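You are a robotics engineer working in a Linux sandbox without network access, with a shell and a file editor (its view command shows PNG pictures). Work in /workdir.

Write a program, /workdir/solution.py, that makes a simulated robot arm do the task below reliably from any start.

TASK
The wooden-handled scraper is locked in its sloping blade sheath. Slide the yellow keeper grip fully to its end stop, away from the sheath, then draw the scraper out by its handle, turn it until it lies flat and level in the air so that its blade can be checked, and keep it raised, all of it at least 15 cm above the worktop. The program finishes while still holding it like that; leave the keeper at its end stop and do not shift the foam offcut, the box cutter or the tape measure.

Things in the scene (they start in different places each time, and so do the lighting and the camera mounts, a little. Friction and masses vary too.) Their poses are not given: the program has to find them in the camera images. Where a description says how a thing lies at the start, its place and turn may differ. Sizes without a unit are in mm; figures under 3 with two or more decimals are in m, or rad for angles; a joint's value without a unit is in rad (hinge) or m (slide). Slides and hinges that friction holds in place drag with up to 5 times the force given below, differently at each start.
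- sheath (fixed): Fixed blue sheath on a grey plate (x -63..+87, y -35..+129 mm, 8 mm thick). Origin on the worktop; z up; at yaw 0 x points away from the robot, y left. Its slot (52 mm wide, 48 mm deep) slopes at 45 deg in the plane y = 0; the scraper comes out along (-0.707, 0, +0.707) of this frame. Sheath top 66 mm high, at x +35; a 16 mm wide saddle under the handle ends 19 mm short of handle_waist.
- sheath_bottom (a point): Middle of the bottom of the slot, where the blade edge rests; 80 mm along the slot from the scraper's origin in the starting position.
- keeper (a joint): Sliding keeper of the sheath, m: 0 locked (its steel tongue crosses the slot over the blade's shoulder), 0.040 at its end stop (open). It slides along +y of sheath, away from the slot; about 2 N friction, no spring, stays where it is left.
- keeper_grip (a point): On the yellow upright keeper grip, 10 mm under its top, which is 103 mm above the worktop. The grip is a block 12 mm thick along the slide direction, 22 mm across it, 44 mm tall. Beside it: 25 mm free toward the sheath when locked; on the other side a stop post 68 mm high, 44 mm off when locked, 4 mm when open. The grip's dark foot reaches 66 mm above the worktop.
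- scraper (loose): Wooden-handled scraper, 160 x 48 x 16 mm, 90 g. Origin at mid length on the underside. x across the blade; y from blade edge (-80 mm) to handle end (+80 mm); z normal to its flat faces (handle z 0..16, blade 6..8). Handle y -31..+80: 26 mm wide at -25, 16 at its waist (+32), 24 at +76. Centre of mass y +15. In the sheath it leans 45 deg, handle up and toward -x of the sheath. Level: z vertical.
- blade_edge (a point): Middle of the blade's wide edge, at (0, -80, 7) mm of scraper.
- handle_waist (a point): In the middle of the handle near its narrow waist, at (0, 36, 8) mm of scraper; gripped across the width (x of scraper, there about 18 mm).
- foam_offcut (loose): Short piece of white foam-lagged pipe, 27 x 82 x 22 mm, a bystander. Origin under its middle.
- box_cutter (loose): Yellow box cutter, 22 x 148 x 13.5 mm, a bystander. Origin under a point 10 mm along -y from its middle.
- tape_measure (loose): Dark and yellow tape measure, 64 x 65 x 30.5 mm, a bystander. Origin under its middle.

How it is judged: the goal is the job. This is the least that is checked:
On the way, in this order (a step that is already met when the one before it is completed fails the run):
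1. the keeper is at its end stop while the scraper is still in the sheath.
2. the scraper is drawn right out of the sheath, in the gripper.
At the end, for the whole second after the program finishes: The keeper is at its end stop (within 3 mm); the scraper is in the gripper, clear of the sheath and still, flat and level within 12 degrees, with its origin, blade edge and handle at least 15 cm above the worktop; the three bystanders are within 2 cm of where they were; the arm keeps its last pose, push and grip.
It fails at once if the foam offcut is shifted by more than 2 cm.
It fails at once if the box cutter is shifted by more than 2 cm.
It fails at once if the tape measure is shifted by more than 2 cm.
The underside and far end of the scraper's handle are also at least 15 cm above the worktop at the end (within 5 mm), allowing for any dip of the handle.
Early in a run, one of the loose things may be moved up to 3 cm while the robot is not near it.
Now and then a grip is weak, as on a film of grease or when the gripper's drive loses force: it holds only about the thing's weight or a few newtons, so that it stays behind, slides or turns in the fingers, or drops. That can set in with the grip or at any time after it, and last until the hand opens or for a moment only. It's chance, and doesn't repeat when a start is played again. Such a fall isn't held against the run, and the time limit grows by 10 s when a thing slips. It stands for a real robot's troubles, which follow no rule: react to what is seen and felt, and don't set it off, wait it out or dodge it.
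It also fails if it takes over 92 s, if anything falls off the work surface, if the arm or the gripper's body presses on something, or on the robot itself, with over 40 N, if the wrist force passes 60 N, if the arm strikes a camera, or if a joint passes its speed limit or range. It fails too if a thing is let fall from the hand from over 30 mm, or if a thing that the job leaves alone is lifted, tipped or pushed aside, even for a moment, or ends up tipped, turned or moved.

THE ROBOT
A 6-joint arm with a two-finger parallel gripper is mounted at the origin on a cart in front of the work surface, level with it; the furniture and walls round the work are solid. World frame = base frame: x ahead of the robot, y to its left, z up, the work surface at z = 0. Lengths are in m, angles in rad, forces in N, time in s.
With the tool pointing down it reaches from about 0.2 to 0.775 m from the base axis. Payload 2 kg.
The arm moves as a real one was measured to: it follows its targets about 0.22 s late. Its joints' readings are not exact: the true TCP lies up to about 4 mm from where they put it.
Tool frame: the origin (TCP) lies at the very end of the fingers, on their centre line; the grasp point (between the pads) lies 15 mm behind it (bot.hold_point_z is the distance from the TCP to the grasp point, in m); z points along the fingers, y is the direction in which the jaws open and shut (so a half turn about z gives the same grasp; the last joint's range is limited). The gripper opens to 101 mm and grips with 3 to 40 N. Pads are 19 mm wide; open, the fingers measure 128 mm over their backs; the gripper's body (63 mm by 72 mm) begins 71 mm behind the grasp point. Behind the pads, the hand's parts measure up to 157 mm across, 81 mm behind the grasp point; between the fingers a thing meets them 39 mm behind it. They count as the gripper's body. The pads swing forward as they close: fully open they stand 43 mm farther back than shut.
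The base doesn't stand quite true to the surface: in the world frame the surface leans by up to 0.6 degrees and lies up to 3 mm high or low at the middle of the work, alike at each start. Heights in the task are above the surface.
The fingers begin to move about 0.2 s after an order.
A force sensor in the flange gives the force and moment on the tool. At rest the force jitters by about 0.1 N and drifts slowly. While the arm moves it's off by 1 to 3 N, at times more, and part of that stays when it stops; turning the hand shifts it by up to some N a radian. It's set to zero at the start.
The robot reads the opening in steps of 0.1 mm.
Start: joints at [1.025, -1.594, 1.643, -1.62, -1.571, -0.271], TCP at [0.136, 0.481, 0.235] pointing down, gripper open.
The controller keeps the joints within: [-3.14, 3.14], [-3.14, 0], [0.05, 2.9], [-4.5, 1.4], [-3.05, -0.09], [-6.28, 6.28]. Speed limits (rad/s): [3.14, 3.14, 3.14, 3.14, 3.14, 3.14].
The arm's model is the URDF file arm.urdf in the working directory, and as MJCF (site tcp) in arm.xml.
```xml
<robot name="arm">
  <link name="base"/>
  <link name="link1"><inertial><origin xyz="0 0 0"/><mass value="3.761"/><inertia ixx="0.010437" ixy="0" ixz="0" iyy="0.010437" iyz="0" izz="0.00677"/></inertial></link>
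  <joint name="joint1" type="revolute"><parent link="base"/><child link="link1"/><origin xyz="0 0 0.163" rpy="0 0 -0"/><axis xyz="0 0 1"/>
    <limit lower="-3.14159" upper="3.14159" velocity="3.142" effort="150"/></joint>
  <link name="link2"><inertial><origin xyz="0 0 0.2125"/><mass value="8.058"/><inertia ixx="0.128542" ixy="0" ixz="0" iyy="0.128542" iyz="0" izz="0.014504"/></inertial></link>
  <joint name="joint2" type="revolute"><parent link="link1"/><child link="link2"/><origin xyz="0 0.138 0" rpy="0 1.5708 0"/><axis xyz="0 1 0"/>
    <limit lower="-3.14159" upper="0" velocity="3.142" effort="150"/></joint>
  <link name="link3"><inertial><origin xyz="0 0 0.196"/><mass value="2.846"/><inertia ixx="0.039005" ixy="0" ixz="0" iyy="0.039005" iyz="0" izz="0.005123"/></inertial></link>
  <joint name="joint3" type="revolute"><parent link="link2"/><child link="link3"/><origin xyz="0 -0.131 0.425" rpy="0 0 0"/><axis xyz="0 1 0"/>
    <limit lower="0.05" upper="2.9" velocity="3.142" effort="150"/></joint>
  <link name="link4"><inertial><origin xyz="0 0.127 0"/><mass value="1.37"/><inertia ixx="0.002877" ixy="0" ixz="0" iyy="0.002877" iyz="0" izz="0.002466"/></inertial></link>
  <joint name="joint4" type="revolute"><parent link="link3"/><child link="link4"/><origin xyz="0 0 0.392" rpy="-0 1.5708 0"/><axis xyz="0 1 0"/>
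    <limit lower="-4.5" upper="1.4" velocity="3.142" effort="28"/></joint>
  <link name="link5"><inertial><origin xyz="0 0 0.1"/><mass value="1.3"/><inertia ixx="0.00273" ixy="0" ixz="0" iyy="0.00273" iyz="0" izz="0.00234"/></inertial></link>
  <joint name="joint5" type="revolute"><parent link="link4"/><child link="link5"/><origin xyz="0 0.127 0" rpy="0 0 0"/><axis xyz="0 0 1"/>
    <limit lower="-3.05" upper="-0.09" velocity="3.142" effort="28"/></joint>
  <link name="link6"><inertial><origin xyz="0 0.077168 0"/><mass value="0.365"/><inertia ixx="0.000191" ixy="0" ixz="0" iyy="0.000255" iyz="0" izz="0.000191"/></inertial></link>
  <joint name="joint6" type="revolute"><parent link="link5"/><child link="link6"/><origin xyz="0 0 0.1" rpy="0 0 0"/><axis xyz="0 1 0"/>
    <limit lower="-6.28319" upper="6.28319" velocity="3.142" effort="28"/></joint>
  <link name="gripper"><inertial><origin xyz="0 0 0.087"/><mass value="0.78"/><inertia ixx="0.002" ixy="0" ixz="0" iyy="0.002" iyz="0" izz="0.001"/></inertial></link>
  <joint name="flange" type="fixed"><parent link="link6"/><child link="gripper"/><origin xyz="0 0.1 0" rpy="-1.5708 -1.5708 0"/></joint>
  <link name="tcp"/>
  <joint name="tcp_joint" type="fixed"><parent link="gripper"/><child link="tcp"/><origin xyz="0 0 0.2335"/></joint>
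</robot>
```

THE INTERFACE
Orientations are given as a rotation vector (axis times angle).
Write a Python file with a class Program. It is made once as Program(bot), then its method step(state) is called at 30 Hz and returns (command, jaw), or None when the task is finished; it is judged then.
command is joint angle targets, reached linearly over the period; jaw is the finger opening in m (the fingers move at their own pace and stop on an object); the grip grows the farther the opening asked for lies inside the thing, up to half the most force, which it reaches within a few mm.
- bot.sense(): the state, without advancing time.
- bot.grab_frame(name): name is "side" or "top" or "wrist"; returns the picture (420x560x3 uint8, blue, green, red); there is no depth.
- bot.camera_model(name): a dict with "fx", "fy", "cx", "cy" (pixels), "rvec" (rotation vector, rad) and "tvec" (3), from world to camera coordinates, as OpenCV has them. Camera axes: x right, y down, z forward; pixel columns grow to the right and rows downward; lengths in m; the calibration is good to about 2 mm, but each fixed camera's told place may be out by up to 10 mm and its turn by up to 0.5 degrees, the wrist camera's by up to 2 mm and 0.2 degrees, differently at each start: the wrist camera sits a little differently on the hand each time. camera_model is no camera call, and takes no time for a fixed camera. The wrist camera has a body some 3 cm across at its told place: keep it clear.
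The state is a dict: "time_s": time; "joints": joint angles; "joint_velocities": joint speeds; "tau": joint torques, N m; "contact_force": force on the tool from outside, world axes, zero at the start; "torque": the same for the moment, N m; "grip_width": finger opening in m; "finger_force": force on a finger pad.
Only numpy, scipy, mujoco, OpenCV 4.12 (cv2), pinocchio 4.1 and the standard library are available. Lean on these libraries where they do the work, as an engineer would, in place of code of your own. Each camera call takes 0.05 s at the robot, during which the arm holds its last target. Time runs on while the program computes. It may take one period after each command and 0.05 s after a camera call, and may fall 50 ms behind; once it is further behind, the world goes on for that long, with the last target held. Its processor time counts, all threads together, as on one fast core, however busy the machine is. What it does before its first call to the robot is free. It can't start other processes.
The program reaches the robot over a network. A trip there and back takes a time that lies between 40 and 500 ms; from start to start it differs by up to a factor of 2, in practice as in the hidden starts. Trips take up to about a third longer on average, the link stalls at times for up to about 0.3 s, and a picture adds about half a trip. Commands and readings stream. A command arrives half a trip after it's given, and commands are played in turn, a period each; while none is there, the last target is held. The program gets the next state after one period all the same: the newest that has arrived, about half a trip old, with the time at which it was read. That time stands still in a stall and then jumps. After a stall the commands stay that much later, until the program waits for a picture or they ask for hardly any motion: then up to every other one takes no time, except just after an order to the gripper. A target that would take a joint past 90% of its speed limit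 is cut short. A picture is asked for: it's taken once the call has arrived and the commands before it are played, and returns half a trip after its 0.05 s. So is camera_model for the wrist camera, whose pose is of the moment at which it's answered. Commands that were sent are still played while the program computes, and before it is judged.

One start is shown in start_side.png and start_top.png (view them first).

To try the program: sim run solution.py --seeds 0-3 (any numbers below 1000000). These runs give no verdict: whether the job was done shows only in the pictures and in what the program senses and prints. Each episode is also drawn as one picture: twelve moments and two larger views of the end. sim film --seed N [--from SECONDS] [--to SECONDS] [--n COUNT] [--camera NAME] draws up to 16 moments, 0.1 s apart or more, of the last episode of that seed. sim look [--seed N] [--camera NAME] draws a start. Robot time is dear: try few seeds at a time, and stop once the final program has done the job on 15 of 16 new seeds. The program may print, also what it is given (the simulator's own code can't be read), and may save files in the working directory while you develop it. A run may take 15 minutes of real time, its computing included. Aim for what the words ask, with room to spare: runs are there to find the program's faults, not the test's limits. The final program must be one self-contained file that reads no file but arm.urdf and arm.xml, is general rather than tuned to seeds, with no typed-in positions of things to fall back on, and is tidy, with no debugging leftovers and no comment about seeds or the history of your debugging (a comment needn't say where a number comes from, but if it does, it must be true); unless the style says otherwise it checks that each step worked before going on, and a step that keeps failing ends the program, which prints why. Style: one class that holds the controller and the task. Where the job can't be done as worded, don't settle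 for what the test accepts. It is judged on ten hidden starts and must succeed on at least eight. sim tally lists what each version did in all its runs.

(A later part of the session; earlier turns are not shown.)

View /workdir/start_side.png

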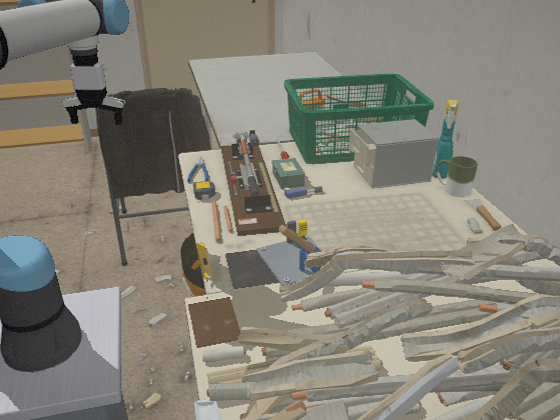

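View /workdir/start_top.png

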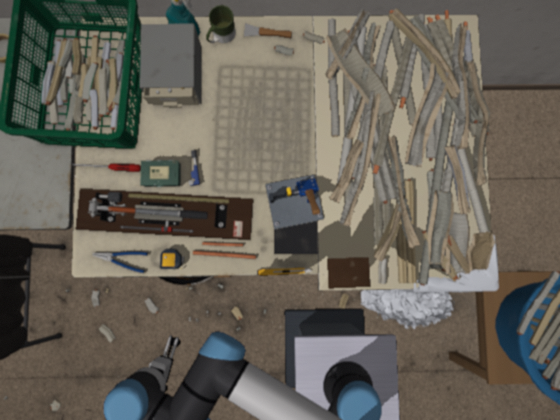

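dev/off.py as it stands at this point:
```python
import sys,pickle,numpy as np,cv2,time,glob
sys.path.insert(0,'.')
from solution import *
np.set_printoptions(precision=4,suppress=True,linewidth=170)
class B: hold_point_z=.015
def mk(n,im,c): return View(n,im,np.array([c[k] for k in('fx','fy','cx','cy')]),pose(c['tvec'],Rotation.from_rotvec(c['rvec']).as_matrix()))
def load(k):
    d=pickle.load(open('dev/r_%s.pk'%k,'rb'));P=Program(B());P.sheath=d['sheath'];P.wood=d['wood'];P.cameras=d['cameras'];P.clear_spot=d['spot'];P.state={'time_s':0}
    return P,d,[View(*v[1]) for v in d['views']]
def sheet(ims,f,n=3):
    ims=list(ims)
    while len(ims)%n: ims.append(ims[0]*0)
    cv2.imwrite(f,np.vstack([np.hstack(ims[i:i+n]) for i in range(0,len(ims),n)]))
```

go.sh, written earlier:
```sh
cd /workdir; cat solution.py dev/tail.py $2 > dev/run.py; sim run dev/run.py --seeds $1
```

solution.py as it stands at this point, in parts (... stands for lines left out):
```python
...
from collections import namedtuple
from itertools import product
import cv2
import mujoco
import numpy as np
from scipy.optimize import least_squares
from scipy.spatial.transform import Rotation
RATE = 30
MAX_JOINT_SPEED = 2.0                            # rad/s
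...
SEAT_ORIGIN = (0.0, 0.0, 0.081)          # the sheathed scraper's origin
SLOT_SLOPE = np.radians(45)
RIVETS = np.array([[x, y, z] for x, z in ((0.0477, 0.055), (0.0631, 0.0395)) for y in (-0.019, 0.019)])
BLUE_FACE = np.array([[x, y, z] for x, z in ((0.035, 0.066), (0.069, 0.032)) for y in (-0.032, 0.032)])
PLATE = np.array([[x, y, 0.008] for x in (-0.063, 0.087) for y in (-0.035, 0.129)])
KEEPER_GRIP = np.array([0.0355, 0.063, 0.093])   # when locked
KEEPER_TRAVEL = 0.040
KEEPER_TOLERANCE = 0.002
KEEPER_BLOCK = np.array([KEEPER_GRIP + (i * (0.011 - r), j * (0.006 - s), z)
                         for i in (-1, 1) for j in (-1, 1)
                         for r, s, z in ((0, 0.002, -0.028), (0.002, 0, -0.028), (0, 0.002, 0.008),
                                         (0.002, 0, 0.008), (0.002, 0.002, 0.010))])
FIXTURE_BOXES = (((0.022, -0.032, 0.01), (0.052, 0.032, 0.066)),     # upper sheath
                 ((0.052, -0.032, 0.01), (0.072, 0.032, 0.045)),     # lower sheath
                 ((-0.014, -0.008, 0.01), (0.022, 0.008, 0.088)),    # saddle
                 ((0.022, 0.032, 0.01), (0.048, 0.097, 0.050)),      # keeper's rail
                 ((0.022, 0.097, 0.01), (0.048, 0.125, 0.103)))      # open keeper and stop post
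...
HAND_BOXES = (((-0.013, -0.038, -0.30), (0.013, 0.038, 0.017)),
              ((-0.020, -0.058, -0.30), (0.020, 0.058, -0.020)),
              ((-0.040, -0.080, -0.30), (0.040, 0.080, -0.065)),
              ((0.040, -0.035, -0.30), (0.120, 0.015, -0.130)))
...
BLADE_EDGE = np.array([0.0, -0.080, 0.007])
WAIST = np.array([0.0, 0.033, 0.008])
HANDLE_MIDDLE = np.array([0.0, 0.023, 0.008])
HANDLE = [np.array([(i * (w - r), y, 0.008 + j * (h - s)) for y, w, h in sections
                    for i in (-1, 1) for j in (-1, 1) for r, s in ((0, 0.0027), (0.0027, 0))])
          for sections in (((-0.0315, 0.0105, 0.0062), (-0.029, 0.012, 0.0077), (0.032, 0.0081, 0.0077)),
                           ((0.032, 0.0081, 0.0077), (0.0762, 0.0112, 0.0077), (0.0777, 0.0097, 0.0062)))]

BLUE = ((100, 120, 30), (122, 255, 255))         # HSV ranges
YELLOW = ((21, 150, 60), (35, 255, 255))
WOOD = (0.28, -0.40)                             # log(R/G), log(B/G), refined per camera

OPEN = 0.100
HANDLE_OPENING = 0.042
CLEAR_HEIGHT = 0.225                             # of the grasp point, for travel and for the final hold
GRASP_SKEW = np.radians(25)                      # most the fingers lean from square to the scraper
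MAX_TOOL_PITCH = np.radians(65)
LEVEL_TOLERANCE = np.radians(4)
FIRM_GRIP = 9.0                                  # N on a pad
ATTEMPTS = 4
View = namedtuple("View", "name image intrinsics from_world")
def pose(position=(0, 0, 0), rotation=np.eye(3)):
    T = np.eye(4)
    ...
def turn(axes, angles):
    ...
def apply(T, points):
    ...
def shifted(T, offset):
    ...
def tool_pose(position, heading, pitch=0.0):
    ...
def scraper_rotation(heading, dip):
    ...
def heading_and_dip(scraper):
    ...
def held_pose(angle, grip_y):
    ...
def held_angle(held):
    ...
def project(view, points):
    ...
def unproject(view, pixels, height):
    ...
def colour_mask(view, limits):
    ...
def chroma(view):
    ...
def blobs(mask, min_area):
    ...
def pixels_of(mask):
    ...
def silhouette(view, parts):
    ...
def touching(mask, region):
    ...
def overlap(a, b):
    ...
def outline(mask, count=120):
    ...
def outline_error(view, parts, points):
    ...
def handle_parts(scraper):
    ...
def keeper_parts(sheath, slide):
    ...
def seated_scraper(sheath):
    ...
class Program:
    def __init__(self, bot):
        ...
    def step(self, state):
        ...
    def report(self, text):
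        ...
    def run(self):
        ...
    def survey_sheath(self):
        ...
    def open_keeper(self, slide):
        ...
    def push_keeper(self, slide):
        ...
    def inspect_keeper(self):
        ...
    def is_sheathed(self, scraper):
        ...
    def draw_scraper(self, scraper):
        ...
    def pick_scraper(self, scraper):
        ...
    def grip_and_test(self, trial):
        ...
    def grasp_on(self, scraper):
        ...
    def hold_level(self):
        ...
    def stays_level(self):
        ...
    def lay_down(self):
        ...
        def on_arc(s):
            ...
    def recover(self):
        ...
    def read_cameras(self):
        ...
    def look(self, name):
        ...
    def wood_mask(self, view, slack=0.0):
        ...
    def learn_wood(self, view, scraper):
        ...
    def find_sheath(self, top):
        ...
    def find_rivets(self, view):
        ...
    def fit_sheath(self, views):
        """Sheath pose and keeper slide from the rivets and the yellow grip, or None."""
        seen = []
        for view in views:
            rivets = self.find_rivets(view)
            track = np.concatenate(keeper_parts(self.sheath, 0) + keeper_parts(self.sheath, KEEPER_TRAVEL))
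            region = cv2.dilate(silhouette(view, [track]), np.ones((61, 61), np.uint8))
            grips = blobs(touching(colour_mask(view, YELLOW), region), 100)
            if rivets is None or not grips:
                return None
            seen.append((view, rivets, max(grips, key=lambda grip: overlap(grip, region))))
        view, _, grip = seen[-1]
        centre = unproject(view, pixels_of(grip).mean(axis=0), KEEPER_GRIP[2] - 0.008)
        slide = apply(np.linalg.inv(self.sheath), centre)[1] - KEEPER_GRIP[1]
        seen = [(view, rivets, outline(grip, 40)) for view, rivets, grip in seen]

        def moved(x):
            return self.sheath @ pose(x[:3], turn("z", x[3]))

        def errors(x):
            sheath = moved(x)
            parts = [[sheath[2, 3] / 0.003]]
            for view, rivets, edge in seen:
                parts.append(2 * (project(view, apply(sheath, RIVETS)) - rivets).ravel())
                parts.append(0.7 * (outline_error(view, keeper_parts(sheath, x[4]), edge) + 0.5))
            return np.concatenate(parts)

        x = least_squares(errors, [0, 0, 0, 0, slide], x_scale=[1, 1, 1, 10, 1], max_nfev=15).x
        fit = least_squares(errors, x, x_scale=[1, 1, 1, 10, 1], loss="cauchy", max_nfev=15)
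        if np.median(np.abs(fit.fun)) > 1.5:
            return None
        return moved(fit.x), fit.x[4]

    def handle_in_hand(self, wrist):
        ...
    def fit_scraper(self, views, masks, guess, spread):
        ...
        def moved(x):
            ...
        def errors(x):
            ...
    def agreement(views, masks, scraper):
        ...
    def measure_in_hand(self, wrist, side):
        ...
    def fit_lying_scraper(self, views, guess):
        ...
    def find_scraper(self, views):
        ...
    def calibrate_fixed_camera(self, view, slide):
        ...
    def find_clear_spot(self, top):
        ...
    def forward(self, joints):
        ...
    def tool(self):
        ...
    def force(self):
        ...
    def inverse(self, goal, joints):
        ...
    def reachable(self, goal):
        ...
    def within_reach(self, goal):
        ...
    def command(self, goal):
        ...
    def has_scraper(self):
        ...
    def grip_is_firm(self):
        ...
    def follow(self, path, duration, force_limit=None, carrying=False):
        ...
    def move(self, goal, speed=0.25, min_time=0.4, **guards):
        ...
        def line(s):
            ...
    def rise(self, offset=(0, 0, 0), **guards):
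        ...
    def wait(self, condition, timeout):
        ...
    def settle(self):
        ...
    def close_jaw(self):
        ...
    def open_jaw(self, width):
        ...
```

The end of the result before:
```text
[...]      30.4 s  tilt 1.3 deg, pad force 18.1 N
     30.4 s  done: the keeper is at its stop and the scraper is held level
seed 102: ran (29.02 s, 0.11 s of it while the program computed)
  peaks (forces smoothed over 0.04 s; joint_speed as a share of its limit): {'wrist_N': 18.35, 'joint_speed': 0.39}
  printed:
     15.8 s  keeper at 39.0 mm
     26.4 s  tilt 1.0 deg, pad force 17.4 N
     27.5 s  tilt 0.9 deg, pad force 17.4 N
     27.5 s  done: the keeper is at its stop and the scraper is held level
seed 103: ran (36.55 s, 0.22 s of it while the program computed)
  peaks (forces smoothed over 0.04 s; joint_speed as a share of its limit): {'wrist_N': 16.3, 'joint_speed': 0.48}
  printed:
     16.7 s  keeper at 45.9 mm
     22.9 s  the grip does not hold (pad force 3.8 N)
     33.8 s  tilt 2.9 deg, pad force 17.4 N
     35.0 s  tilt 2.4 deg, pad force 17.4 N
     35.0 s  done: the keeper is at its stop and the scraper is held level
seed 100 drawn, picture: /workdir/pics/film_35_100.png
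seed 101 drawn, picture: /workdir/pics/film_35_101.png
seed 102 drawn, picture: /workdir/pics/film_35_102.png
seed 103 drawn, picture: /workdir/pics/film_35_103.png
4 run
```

```bash
cd /workdir; bash dev/go.sh 103; f=$(ls -t dev/r_*.pk | head -1); k=${f#dev/r_}; k=${k%.pk}; echo $k; cat > dev/t8.py <<'E'
from off import *
P,d,V=load(sys.argv[1]);ims=[]
for v in V[2:5]:
    f=P.fit_sheath([v]);print(f and (f[0][:3,3],f[1]))
    im=v.image.copy();im[colour_mask(v,YELLOW)>0]=(0,0,255);ims+=[v.image,im]
sheet(ims[::2]+ims[1::2],'dev/v.png')
E
python dev/t8.py $k
```

View /workdir/dev/v.png

```text
seed 103: ran (30.47 s, 0.23 s of it while the program computed)
  peaks (forces smoothed over 0.04 s; joint_speed as a share of its limit): {'wrist_N': 16.68, 'joint_speed': 0.48}
  printed:
     16.7 s  keeper at 41.9 mm
     27.8 s  tilt 1.7 deg, pad force 17.8 N
     28.9 s  tilt 1.9 deg, pad force 17.8 N
     28.9 s  done: the keeper is at its stop and the scraper is held level
    log 22327 sheath [ 0.6006  0.0947 -0.0032] 0.628 spot [0.755 0.256 0.   ]
seed 103 drawn, picture: /workdir/pics/film_36_103.png
1 run
22327
(array([ 0.6013,  0.0951, -0.0065]), np.float64(0.0013784167803793526))
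(array([ 0.6027,  0.0902, -0.0185]), np.float64(0.0070289584006628285))
(array([ 0.6014,  0.0927, -0.0076]), np.float64(0.0418779975963419))
```

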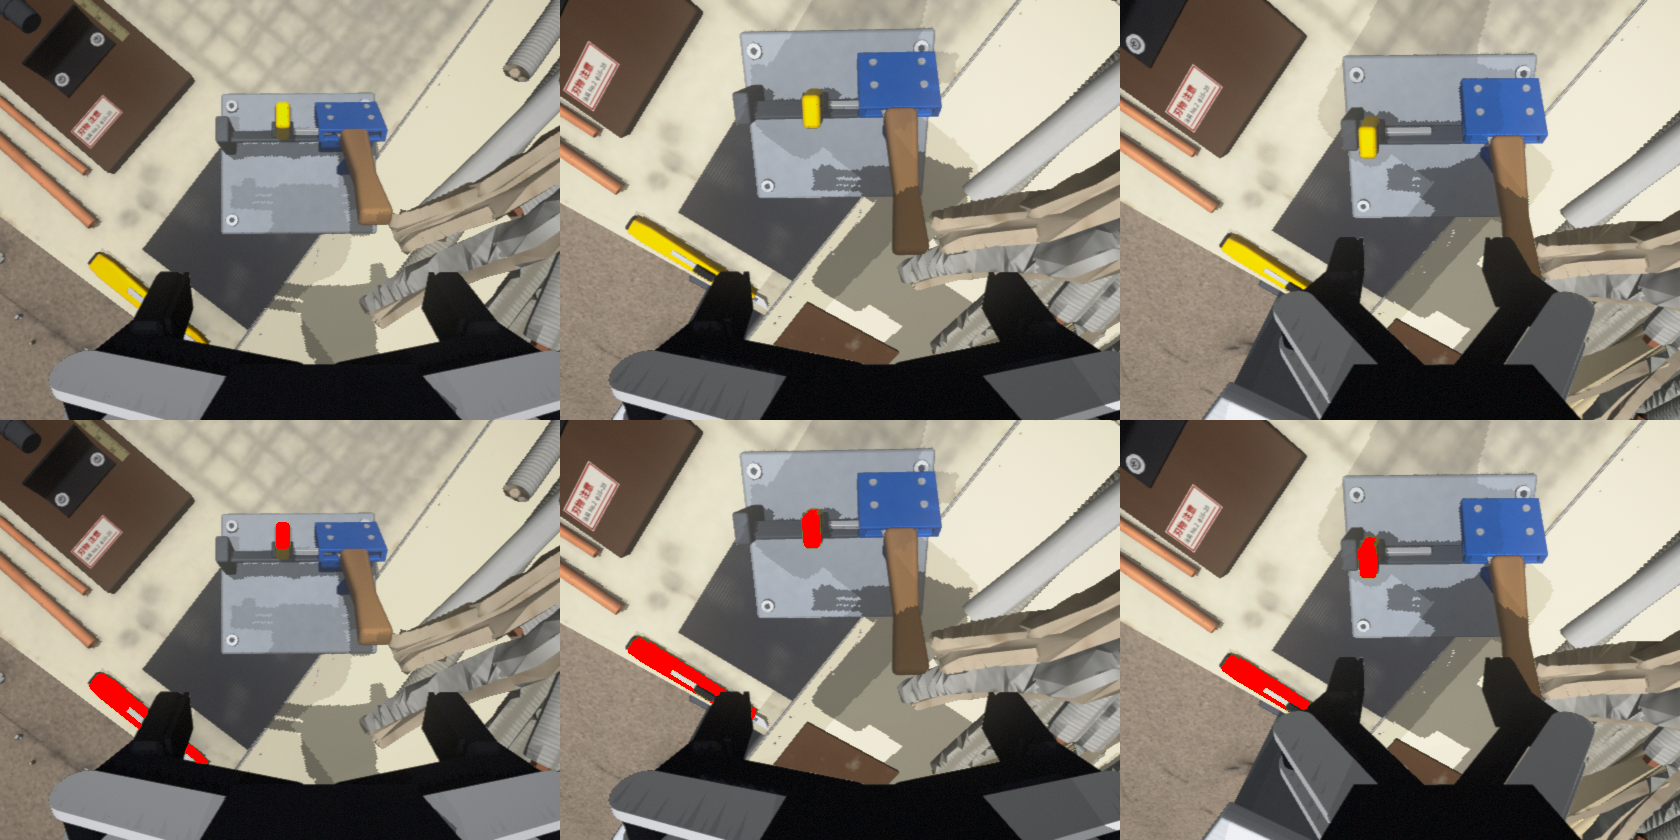

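```bash
cd /workdir; python - <<'E'
s=open('solution.py').read()
def rep(a,b,c=1):
    global s
    assert a in s,a
    s=s.replace(a,b)
rep("YELLOW = ((21, 150, 60), (35, 255, 255))","YELLOW = ((20, 115, 40), (35, 255, 255))")
rep("""            return self.sheath @ pose(x[:3], turn("z", x[3]))
""","""            # It takes two views to tell the height.
            return self.sheath @ pose(x[:3] * (1, 1, len(views) > 1), turn("z", x[3]))
""")
rep("parts = [[sheath[2, 3] / 0.003]]","parts = [[x[2] / 0.003]]")
rep("        if np.median(np.abs(fit.fun)) > 1.5:","        if np.median(np.abs(fit.fun)) > 1.5 or not -0.004 < fit.x[4] < KEEPER_TRAVEL + 0.003:")
open('solution.py','w').write(s)
E
cat > dev/t9.py <<'E'
from off import *
for f in sorted(glob.glob('dev/r_*.pk')):
    P,d,V=load(f[6:-3]);old=P.sheath
    P.sheath=P.find_sheath(V[0]);c=P.sheath
    P.sheath,_=P.fit_sheath(V[2:3]);P.sheath,s=P.fit_sheath(V[2:4]);k=P.fit_sheath(V[4:5])
    D=np.linalg.inv(old)@P.sheath
    print(f,((c-old)[:2,3]*1e3).round(0),(D[:3,3]*1e3).round(1),np.degrees(D[1,0]).round(2),round(P.sheath[2,3]*1e3,1),round(s*1e3,1),k and round(k[1]*1e3,1))
E
python dev/t9.py; python dev/t8.py 22327
```

View /workdir/dev/v.png

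```text
dev/r_19727.pk [-7.  2.] [-0.   0.1  0.2] -0.07 -2.5 1.8 40.3
dev/r_20318.pk [-4.  3.] [-0.   0.   0.1] 0.01 -2.2 1.7 39.5
dev/r_22327.pk [-6. 21.] [ 0. -0. -0.] -0.0 -3.2 1.4 40.2
dev/r_22451.pk [-6. -4.] [-0.   0.   0.2] -0.01 -2.7 1.8 39.9
dev/r_23009.pk [-10.   4.] [-0.   0.   0.1] -0.01 -1.7 -0.7 39.1
dev/r_23130.pk [-13.  16.] [ 0.  -0.1 -0.1] 0.08 -1.6 1.0 39.3
dev/r_23224.pk [-19.   8.] [-0.  0.  0.] -0.01 -2.4 1.7 39.2
dev/r_23445.pk [-1.  8.] [-0.   0.1  0.3] -0.04 -1.3 0.8 39.2
dev/r_23901.pk [1. 7.] [-0.  -0.   0.4] 0.07 -2.1 0.2 39.6
(array([ 0.6001,  0.095 , -0.0032]), np.float64(0.0007892397326102112))
(array([ 0.6009,  0.0945, -0.0032]), np.float64(0.0019393274438580653))
(array([ 0.601 ,  0.0942, -0.0032]), np.float64(0.040144722134249126))
```

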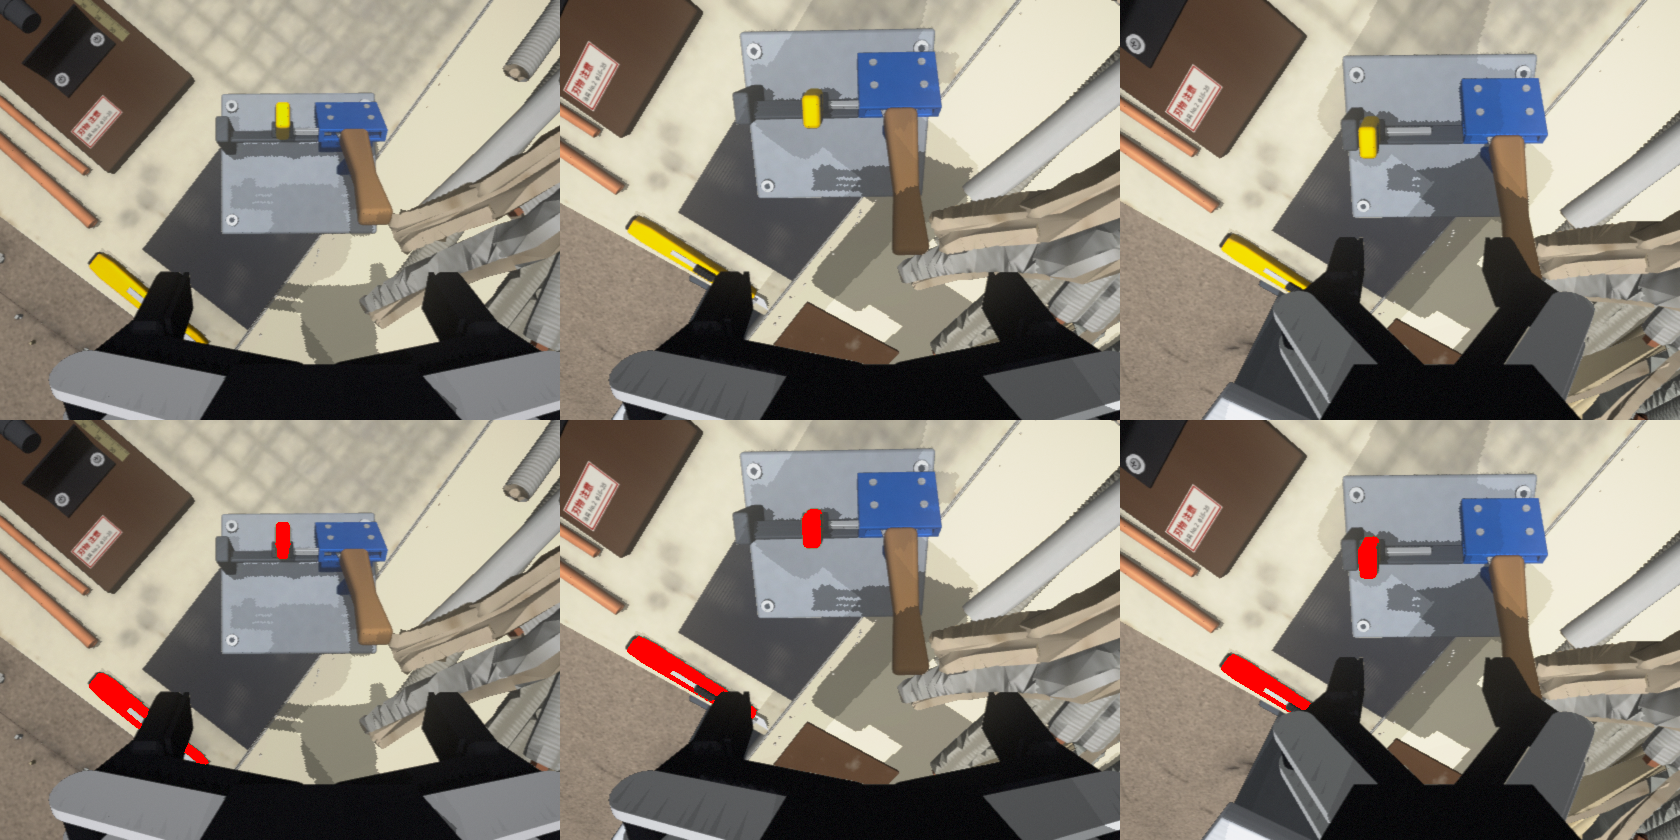

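```bash
cd /workdir; sed -i 's/KEEPER_TOLERANCE = 0.002$/KEEPER_TOLERANCE = 0.0023/' solution.py; sim run solution.py --seeds 200-207
```

```text
seed 200: ran (31.87 s, 0.09 s of it while the program computed)
  peaks (forces smoothed over 0.04 s; joint_speed as a share of its limit): {'wrist_N': 23.88, 'joint_speed': 0.43}
  printed:
     16.9 s  keeper at 38.9 mm
     28.9 s  tilt 1.1 deg, pad force 17.4 N
     30.2 s  tilt 1.1 deg, pad force 17.4 N
     30.2 s  done: the keeper is at its stop and the scraper is held level
seed 201: ran (29.89 s, 0.19 s of it while the program computed)
  peaks (forces smoothed over 0.04 s; joint_speed as a share of its limit): {'wrist_N': 15.98, 'joint_speed': 0.42}
  printed:
     16.3 s  keeper at 39.4 mm
     27.3 s  tilt 1.2 deg, pad force 17.7 N
     28.3 s  tilt 1.2 deg, pad force 17.7 N
     28.3 s  done: the keeper is at its stop and the scraper is held level
seed 202: ran (29.75 s, 0.1 s of it while the program computed)
  peaks (forces smoothed over 0.04 s; joint_speed as a share of its limit): {'wrist_N': 19.2, 'joint_speed': 0.52}
  printed:
     16.0 s  keeper at 39.6 mm
     27.1 s  tilt 1.7 deg, pad force 17.4 N
     28.1 s  tilt 1.6 deg, pad force 17.4 N
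     28.1 s  done: the keeper is at its stop and the scraper is held level
seed 203: ran (31.96 s, 0.09 s of it while the program computed)
  peaks (forces smoothed over 0.04 s; joint_speed as a share of its limit): {'wrist_N': 19.11, 'joint_speed': 0.44}
  printed:
     17.2 s  keeper at 38.8 mm
     29.0 s  tilt 0.6 deg, pad force 17.4 N
     30.3 s  tilt 1.0 deg, pad force 17.4 N
     30.3 s  done: the keeper is at its stop and the scraper is held level
seed 204: ran (29.59 s, 0.18 s of it while the program computed)
  peaks (forces smoothed over 0.04 s; joint_speed as a share of its limit): {'wrist_N': 19.65, 'joint_speed': 0.4}
  printed:
     16.0 s  keeper at 39.3 mm
     26.9 s  tilt 1.9 deg, pad force 17.5 N
     28.0 s  tilt 1.9 deg, pad force 17.5 N
     28.0 s  done: the keeper is at its stop and the scraper is held level
seed 205: ran (30.71 s, 0.11 s of it while the program computed)
  peaks (forces smoothed over 0.04 s; joint_speed as a share of its limit): {'wrist_N': 21.52, 'joint_speed': 0.52}
  printed:
     16.8 s  keeper at 39.5 mm
     27.8 s  tilt 0.1 deg, pad force 17.4 N
     29.1 s  tilt 0.1 deg, pad force 17.4 N
     29.1 s  done: the keeper is at its stop and the scraper is held level
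seed 206: ran (31.61 s, 0.1 s of it while the program computed)
  peaks (forces smoothed over 0.04 s; joint_speed as a share of its limit): {'wrist_N': 20.89, 'joint_speed': 0.39}
  printed:
     16.8 s  keeper at 39.1 mm
     28.7 s  tilt 1.1 deg, pad force 17.4 N
     30.0 s  tilt 1.1 deg, pad force 17.4 N
     30.0 s  done: the keeper is at its stop and the scraper is held level
seed 207: ran (30.6 s, 0.15 s of it while the program computed)
  peaks (forces smoothed over 0.04 s; joint_speed as a share of its limit): {'wrist_N': 23.11, 'joint_speed': 0.46}
  printed:
     16.3 s  keeper at 39.3 mm
     27.7 s  tilt 0.1 deg, pad force 17.7 N
     29.0 s  tilt 0.3 deg, pad force 17.7 N
     29.0 s  done: the keeper is at its stop and the scraper is held level
seed 200 drawn, picture: /workdir/pics/film_44_200.png
seed 201 drawn, picture: /workdir/pics/film_44_201.png
seed 202 drawn, picture: /workdir/pics/film_44_202.png
seed 203 drawn, picture: /workdir/pics/film_44_203.png
seed 204 drawn, picture: /workdir/pics/film_44_204.png
seed 205 drawn, picture: /workdir/pics/film_44_205.png
seed 206 drawn, picture: /workdir/pics/film_44_206.png
seed 207 drawn, picture: /workdir/pics/film_44_207.png
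8 run
```

```bash
cd /workdir; sim run solution.py --seeds 208-215 | grep -v drawn; python - <<'E'
import cv2,glob,numpy as np
ims=[]
for s in range(200,216):
    im=cv2.imread(glob.glob(f'pics/film_*_{s}.png')[0])
    ims.append(np.hstack([cv2.resize(im[450:675,900:1200],(300,225)),cv2.resize(im[675:],(600,225),interpolation=cv2.INTER_AREA)]))
cv2.imwrite('dev/v.png',np.vstack([np.hstack(ims[i:i+2]) for i in range(0,16,2)]))
E
sim tally solution.py | tail -20
```

View /workdir/dev/v.png

```text
seed 208: ran (35.73 s, 0.12 s of it while the program computed)
  peaks (forces smoothed over 0.04 s; joint_speed as a share of its limit): {'wrist_N': 16.55, 'joint_speed': 0.45}
  printed:
     12.6 s  keeper at 33.6 mm
     22.6 s  keeper at 39.8 mm
     33.2 s  tilt 0.1 deg, pad force 17.9 N
     34.1 s  tilt 0.1 deg, pad force 17.9 N
     34.1 s  done: the keeper is at its stop and the scraper is held level
seed 209: ran (33.37 s, 0.11 s of it while the program computed)
  peaks (forces smoothed over 0.04 s; joint_speed as a share of its limit): {'wrist_N': 24.55, 'joint_speed': 0.41}
  printed:
     17.8 s  keeper at 39.6 mm
     30.2 s  tilt 0.7 deg, pad force 17.5 N
     31.7 s  tilt 0.9 deg, pad force 17.5 N
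     31.7 s  done: the keeper is at its stop and the scraper is held level
seed 210: ran (35.07 s, 0.11 s of it while the program computed)
  peaks (forces smoothed over 0.04 s; joint_speed as a share of its limit): {'wrist_N': 16.56, 'joint_speed': 0.42}
  printed:
     19.0 s  keeper at 39.6 mm
     31.8 s  tilt 1.4 deg, pad force 18.3 N
     33.3 s  tilt 1.4 deg, pad force 18.3 N
     33.3 s  done: the keeper is at its stop and the scraper is held level
seed 211: ran (28.48 s, 0.11 s of it while the program computed)
  peaks (forces smoothed over 0.04 s; joint_speed as a share of its limit): {'wrist_N': 18.38, 'joint_speed': 0.43}
  printed:
     15.5 s  keeper at 39.3 mm
     25.9 s  tilt 1.2 deg, pad force 17.4 N
     26.9 s  tilt 1.0 deg, pad force 17.4 N
     26.9 s  done: the keeper is at its stop and the scraper is held level
seed 212: ran (30.06 s, 0.09 s of it while the program computed)
  peaks (forces smoothed over 0.04 s; joint_speed as a share of its limit): {'wrist_N': 20.06, 'joint_speed': 0.42}
  printed:
     16.4 s  keeper at 40.2 mm
     27.4 s  tilt 0.7 deg, pad force 17.4 N
     28.5 s  tilt 0.7 deg, pad force 17.4 N
     28.5 s  done: the keeper is at its stop and the scraper is held level
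seed 213: ran (33.53 s, 0.09 s of it while the program computed)
  peaks (forces smoothed over 0.04 s; joint_speed as a share of its limit): {'wrist_N': 16.37, 'joint_speed': 0.47}
  printed:
     17.9 s  keeper at 39.7 mm
     30.3 s  tilt 1.1 deg, pad force 18.2 N
     31.8 s  tilt 1.4 deg, pad force 18.2 N
     31.8 s  done: the keeper is at its stop and the scraper is held level
seed 214: ran (29.26 s, 0.07 s of it while the program computed)
  peaks (forces smoothed over 0.04 s; joint_speed as a share of its limit): {'wrist_N': 19.47, 'joint_speed': 0.46}
  printed:
     16.2 s  keeper at 39.3 mm
     26.6 s  tilt 0.2 deg, pad force 18.0 N
     27.7 s  tilt 0.2 deg, pad force 18.0 N
     27.7 s  done: the keeper is at its stop and the scraper is held level
seed 215: ran (28.48 s, 0.09 s of it while the program computed)
  peaks (forces smoothed over 0.04 s; joint_speed as a share of its limit): {'wrist_N': 18.35, 'joint_speed': 0.44}
  printed:
     15.5 s  keeper at 39.2 mm
     25.9 s  tilt 0.9 deg, pad force 17.4 N
     26.9 s  tilt 0.8 deg, pad force 17.4 N
     26.9 s  done: the keeper is at its stop and the scraper is held level
8 run
version 1, dev/probe0.py: 4 runs, on seeds 0-3; peak wrist force 0 N, highest fall 0 mm, largest shift of a thing to be left alone 1 mm
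version 2, dev/probe1.py: 2 runs, on seeds 0-1; peak wrist force 1 N, highest fall 0 mm, largest shift of a thing to be left alone 1 mm
version 3, dev/run.py: 2 runs, on seeds 0-1; peak wrist force 24 N, highest fall 0 mm, largest shift of a thing to be left alone 1 mm
version 4, dev/run.py: 6 runs, on seeds 2-7; peak wrist force 20 N, highest fall 0 mm, largest shift of a thing to be left alone 1 mm
version 5, dev/run.py: 4 runs, on seeds 2-5; peak wrist force 31 N, highest fall 109 mm, largest shift of a thing to be left alone 1 mm
version 6, dev/run.py: 4 runs, on seeds 2-5; peak wrist force 20 N, highest fall 25 mm, largest shift of a thing to be left alone 1 mm
version 7, dev/run.py: 4 runs, on seeds 2-5; peak wrist force 20 N, highest fall 90 mm, largest shift of a thing to be left alone 1 mm
version 8, dev/run.py: 4 runs, on seeds 2-5; peak wrist force 19 N, highest fall 105 mm, largest shift of a thing to be left alone 1 mm
version 9, dev/run.py: 1 runs, on seeds 5; peak wrist force 14 N, highest fall 4 mm, largest shift of a thing to be left alone 1 mm
version 10, solution.py: 4 runs, on seeds 100-103; peak wrist force 23 N, highest fall 1 mm, largest shift of a thing to be left alone 1 mm
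version 11, dev/run.py: 1 runs, on seeds 103; peak wrist force 17 N, highest fall 0 mm, largest shift of a thing to be left alone 1 mm
version 12, solution.py as it stands: 16 runs, on seeds 200-215; peak wrist force 25 N, highest fall 0 mm, largest shift of a thing to be left alone 1 mm
```

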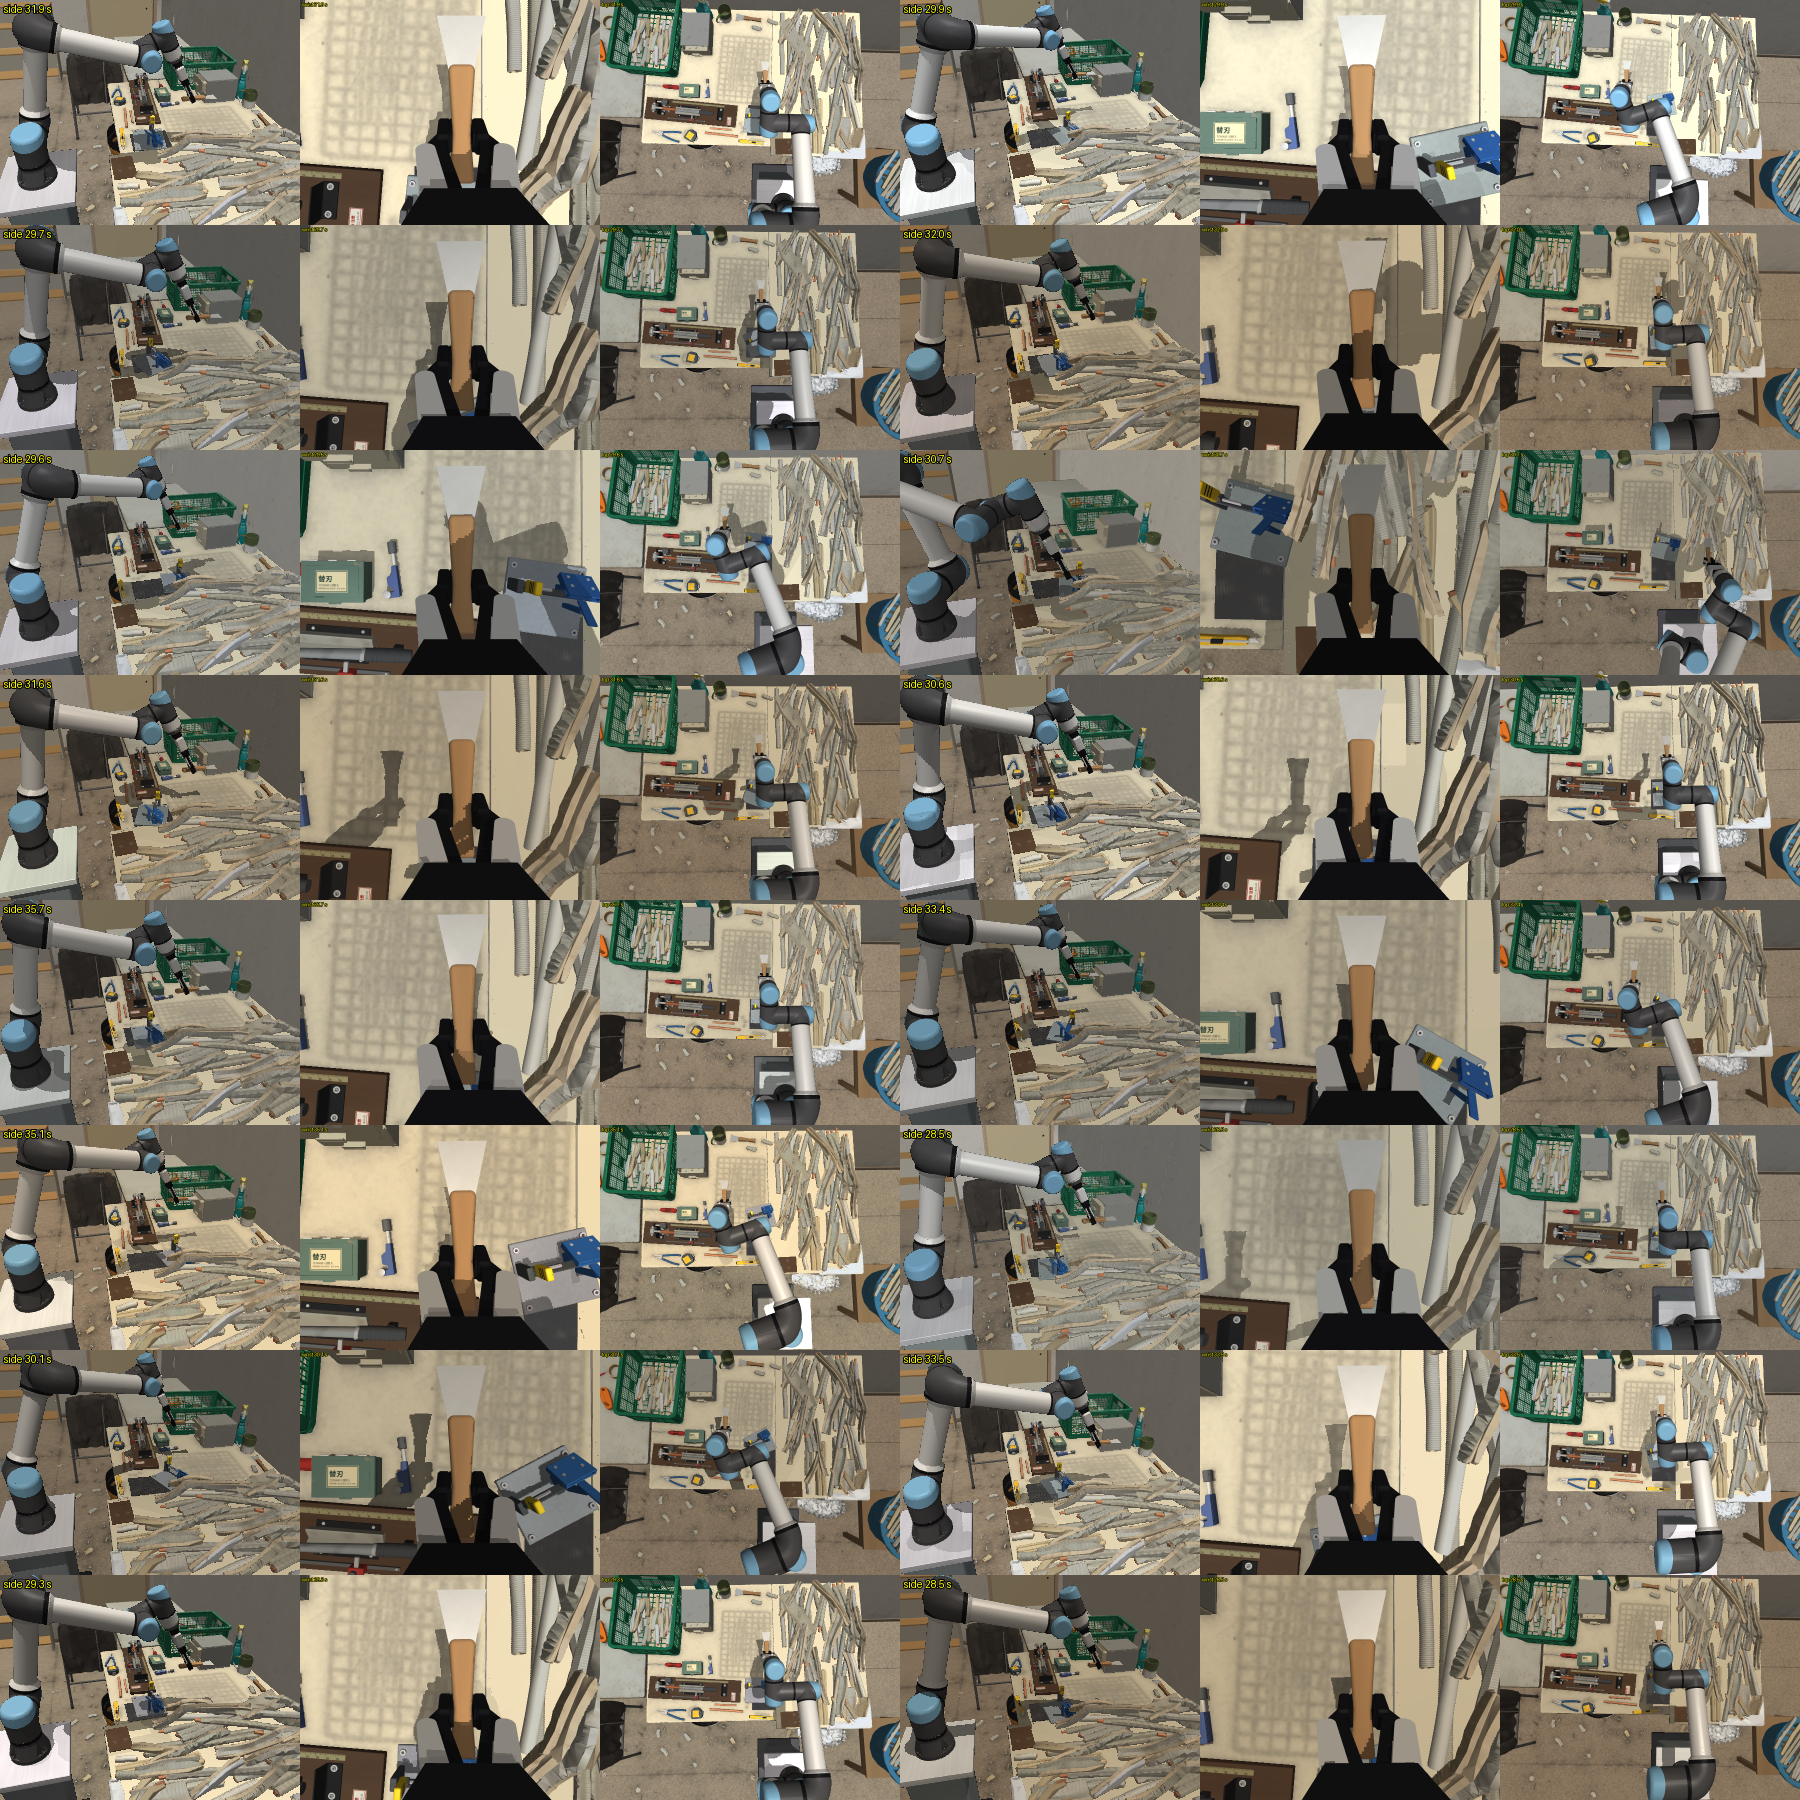

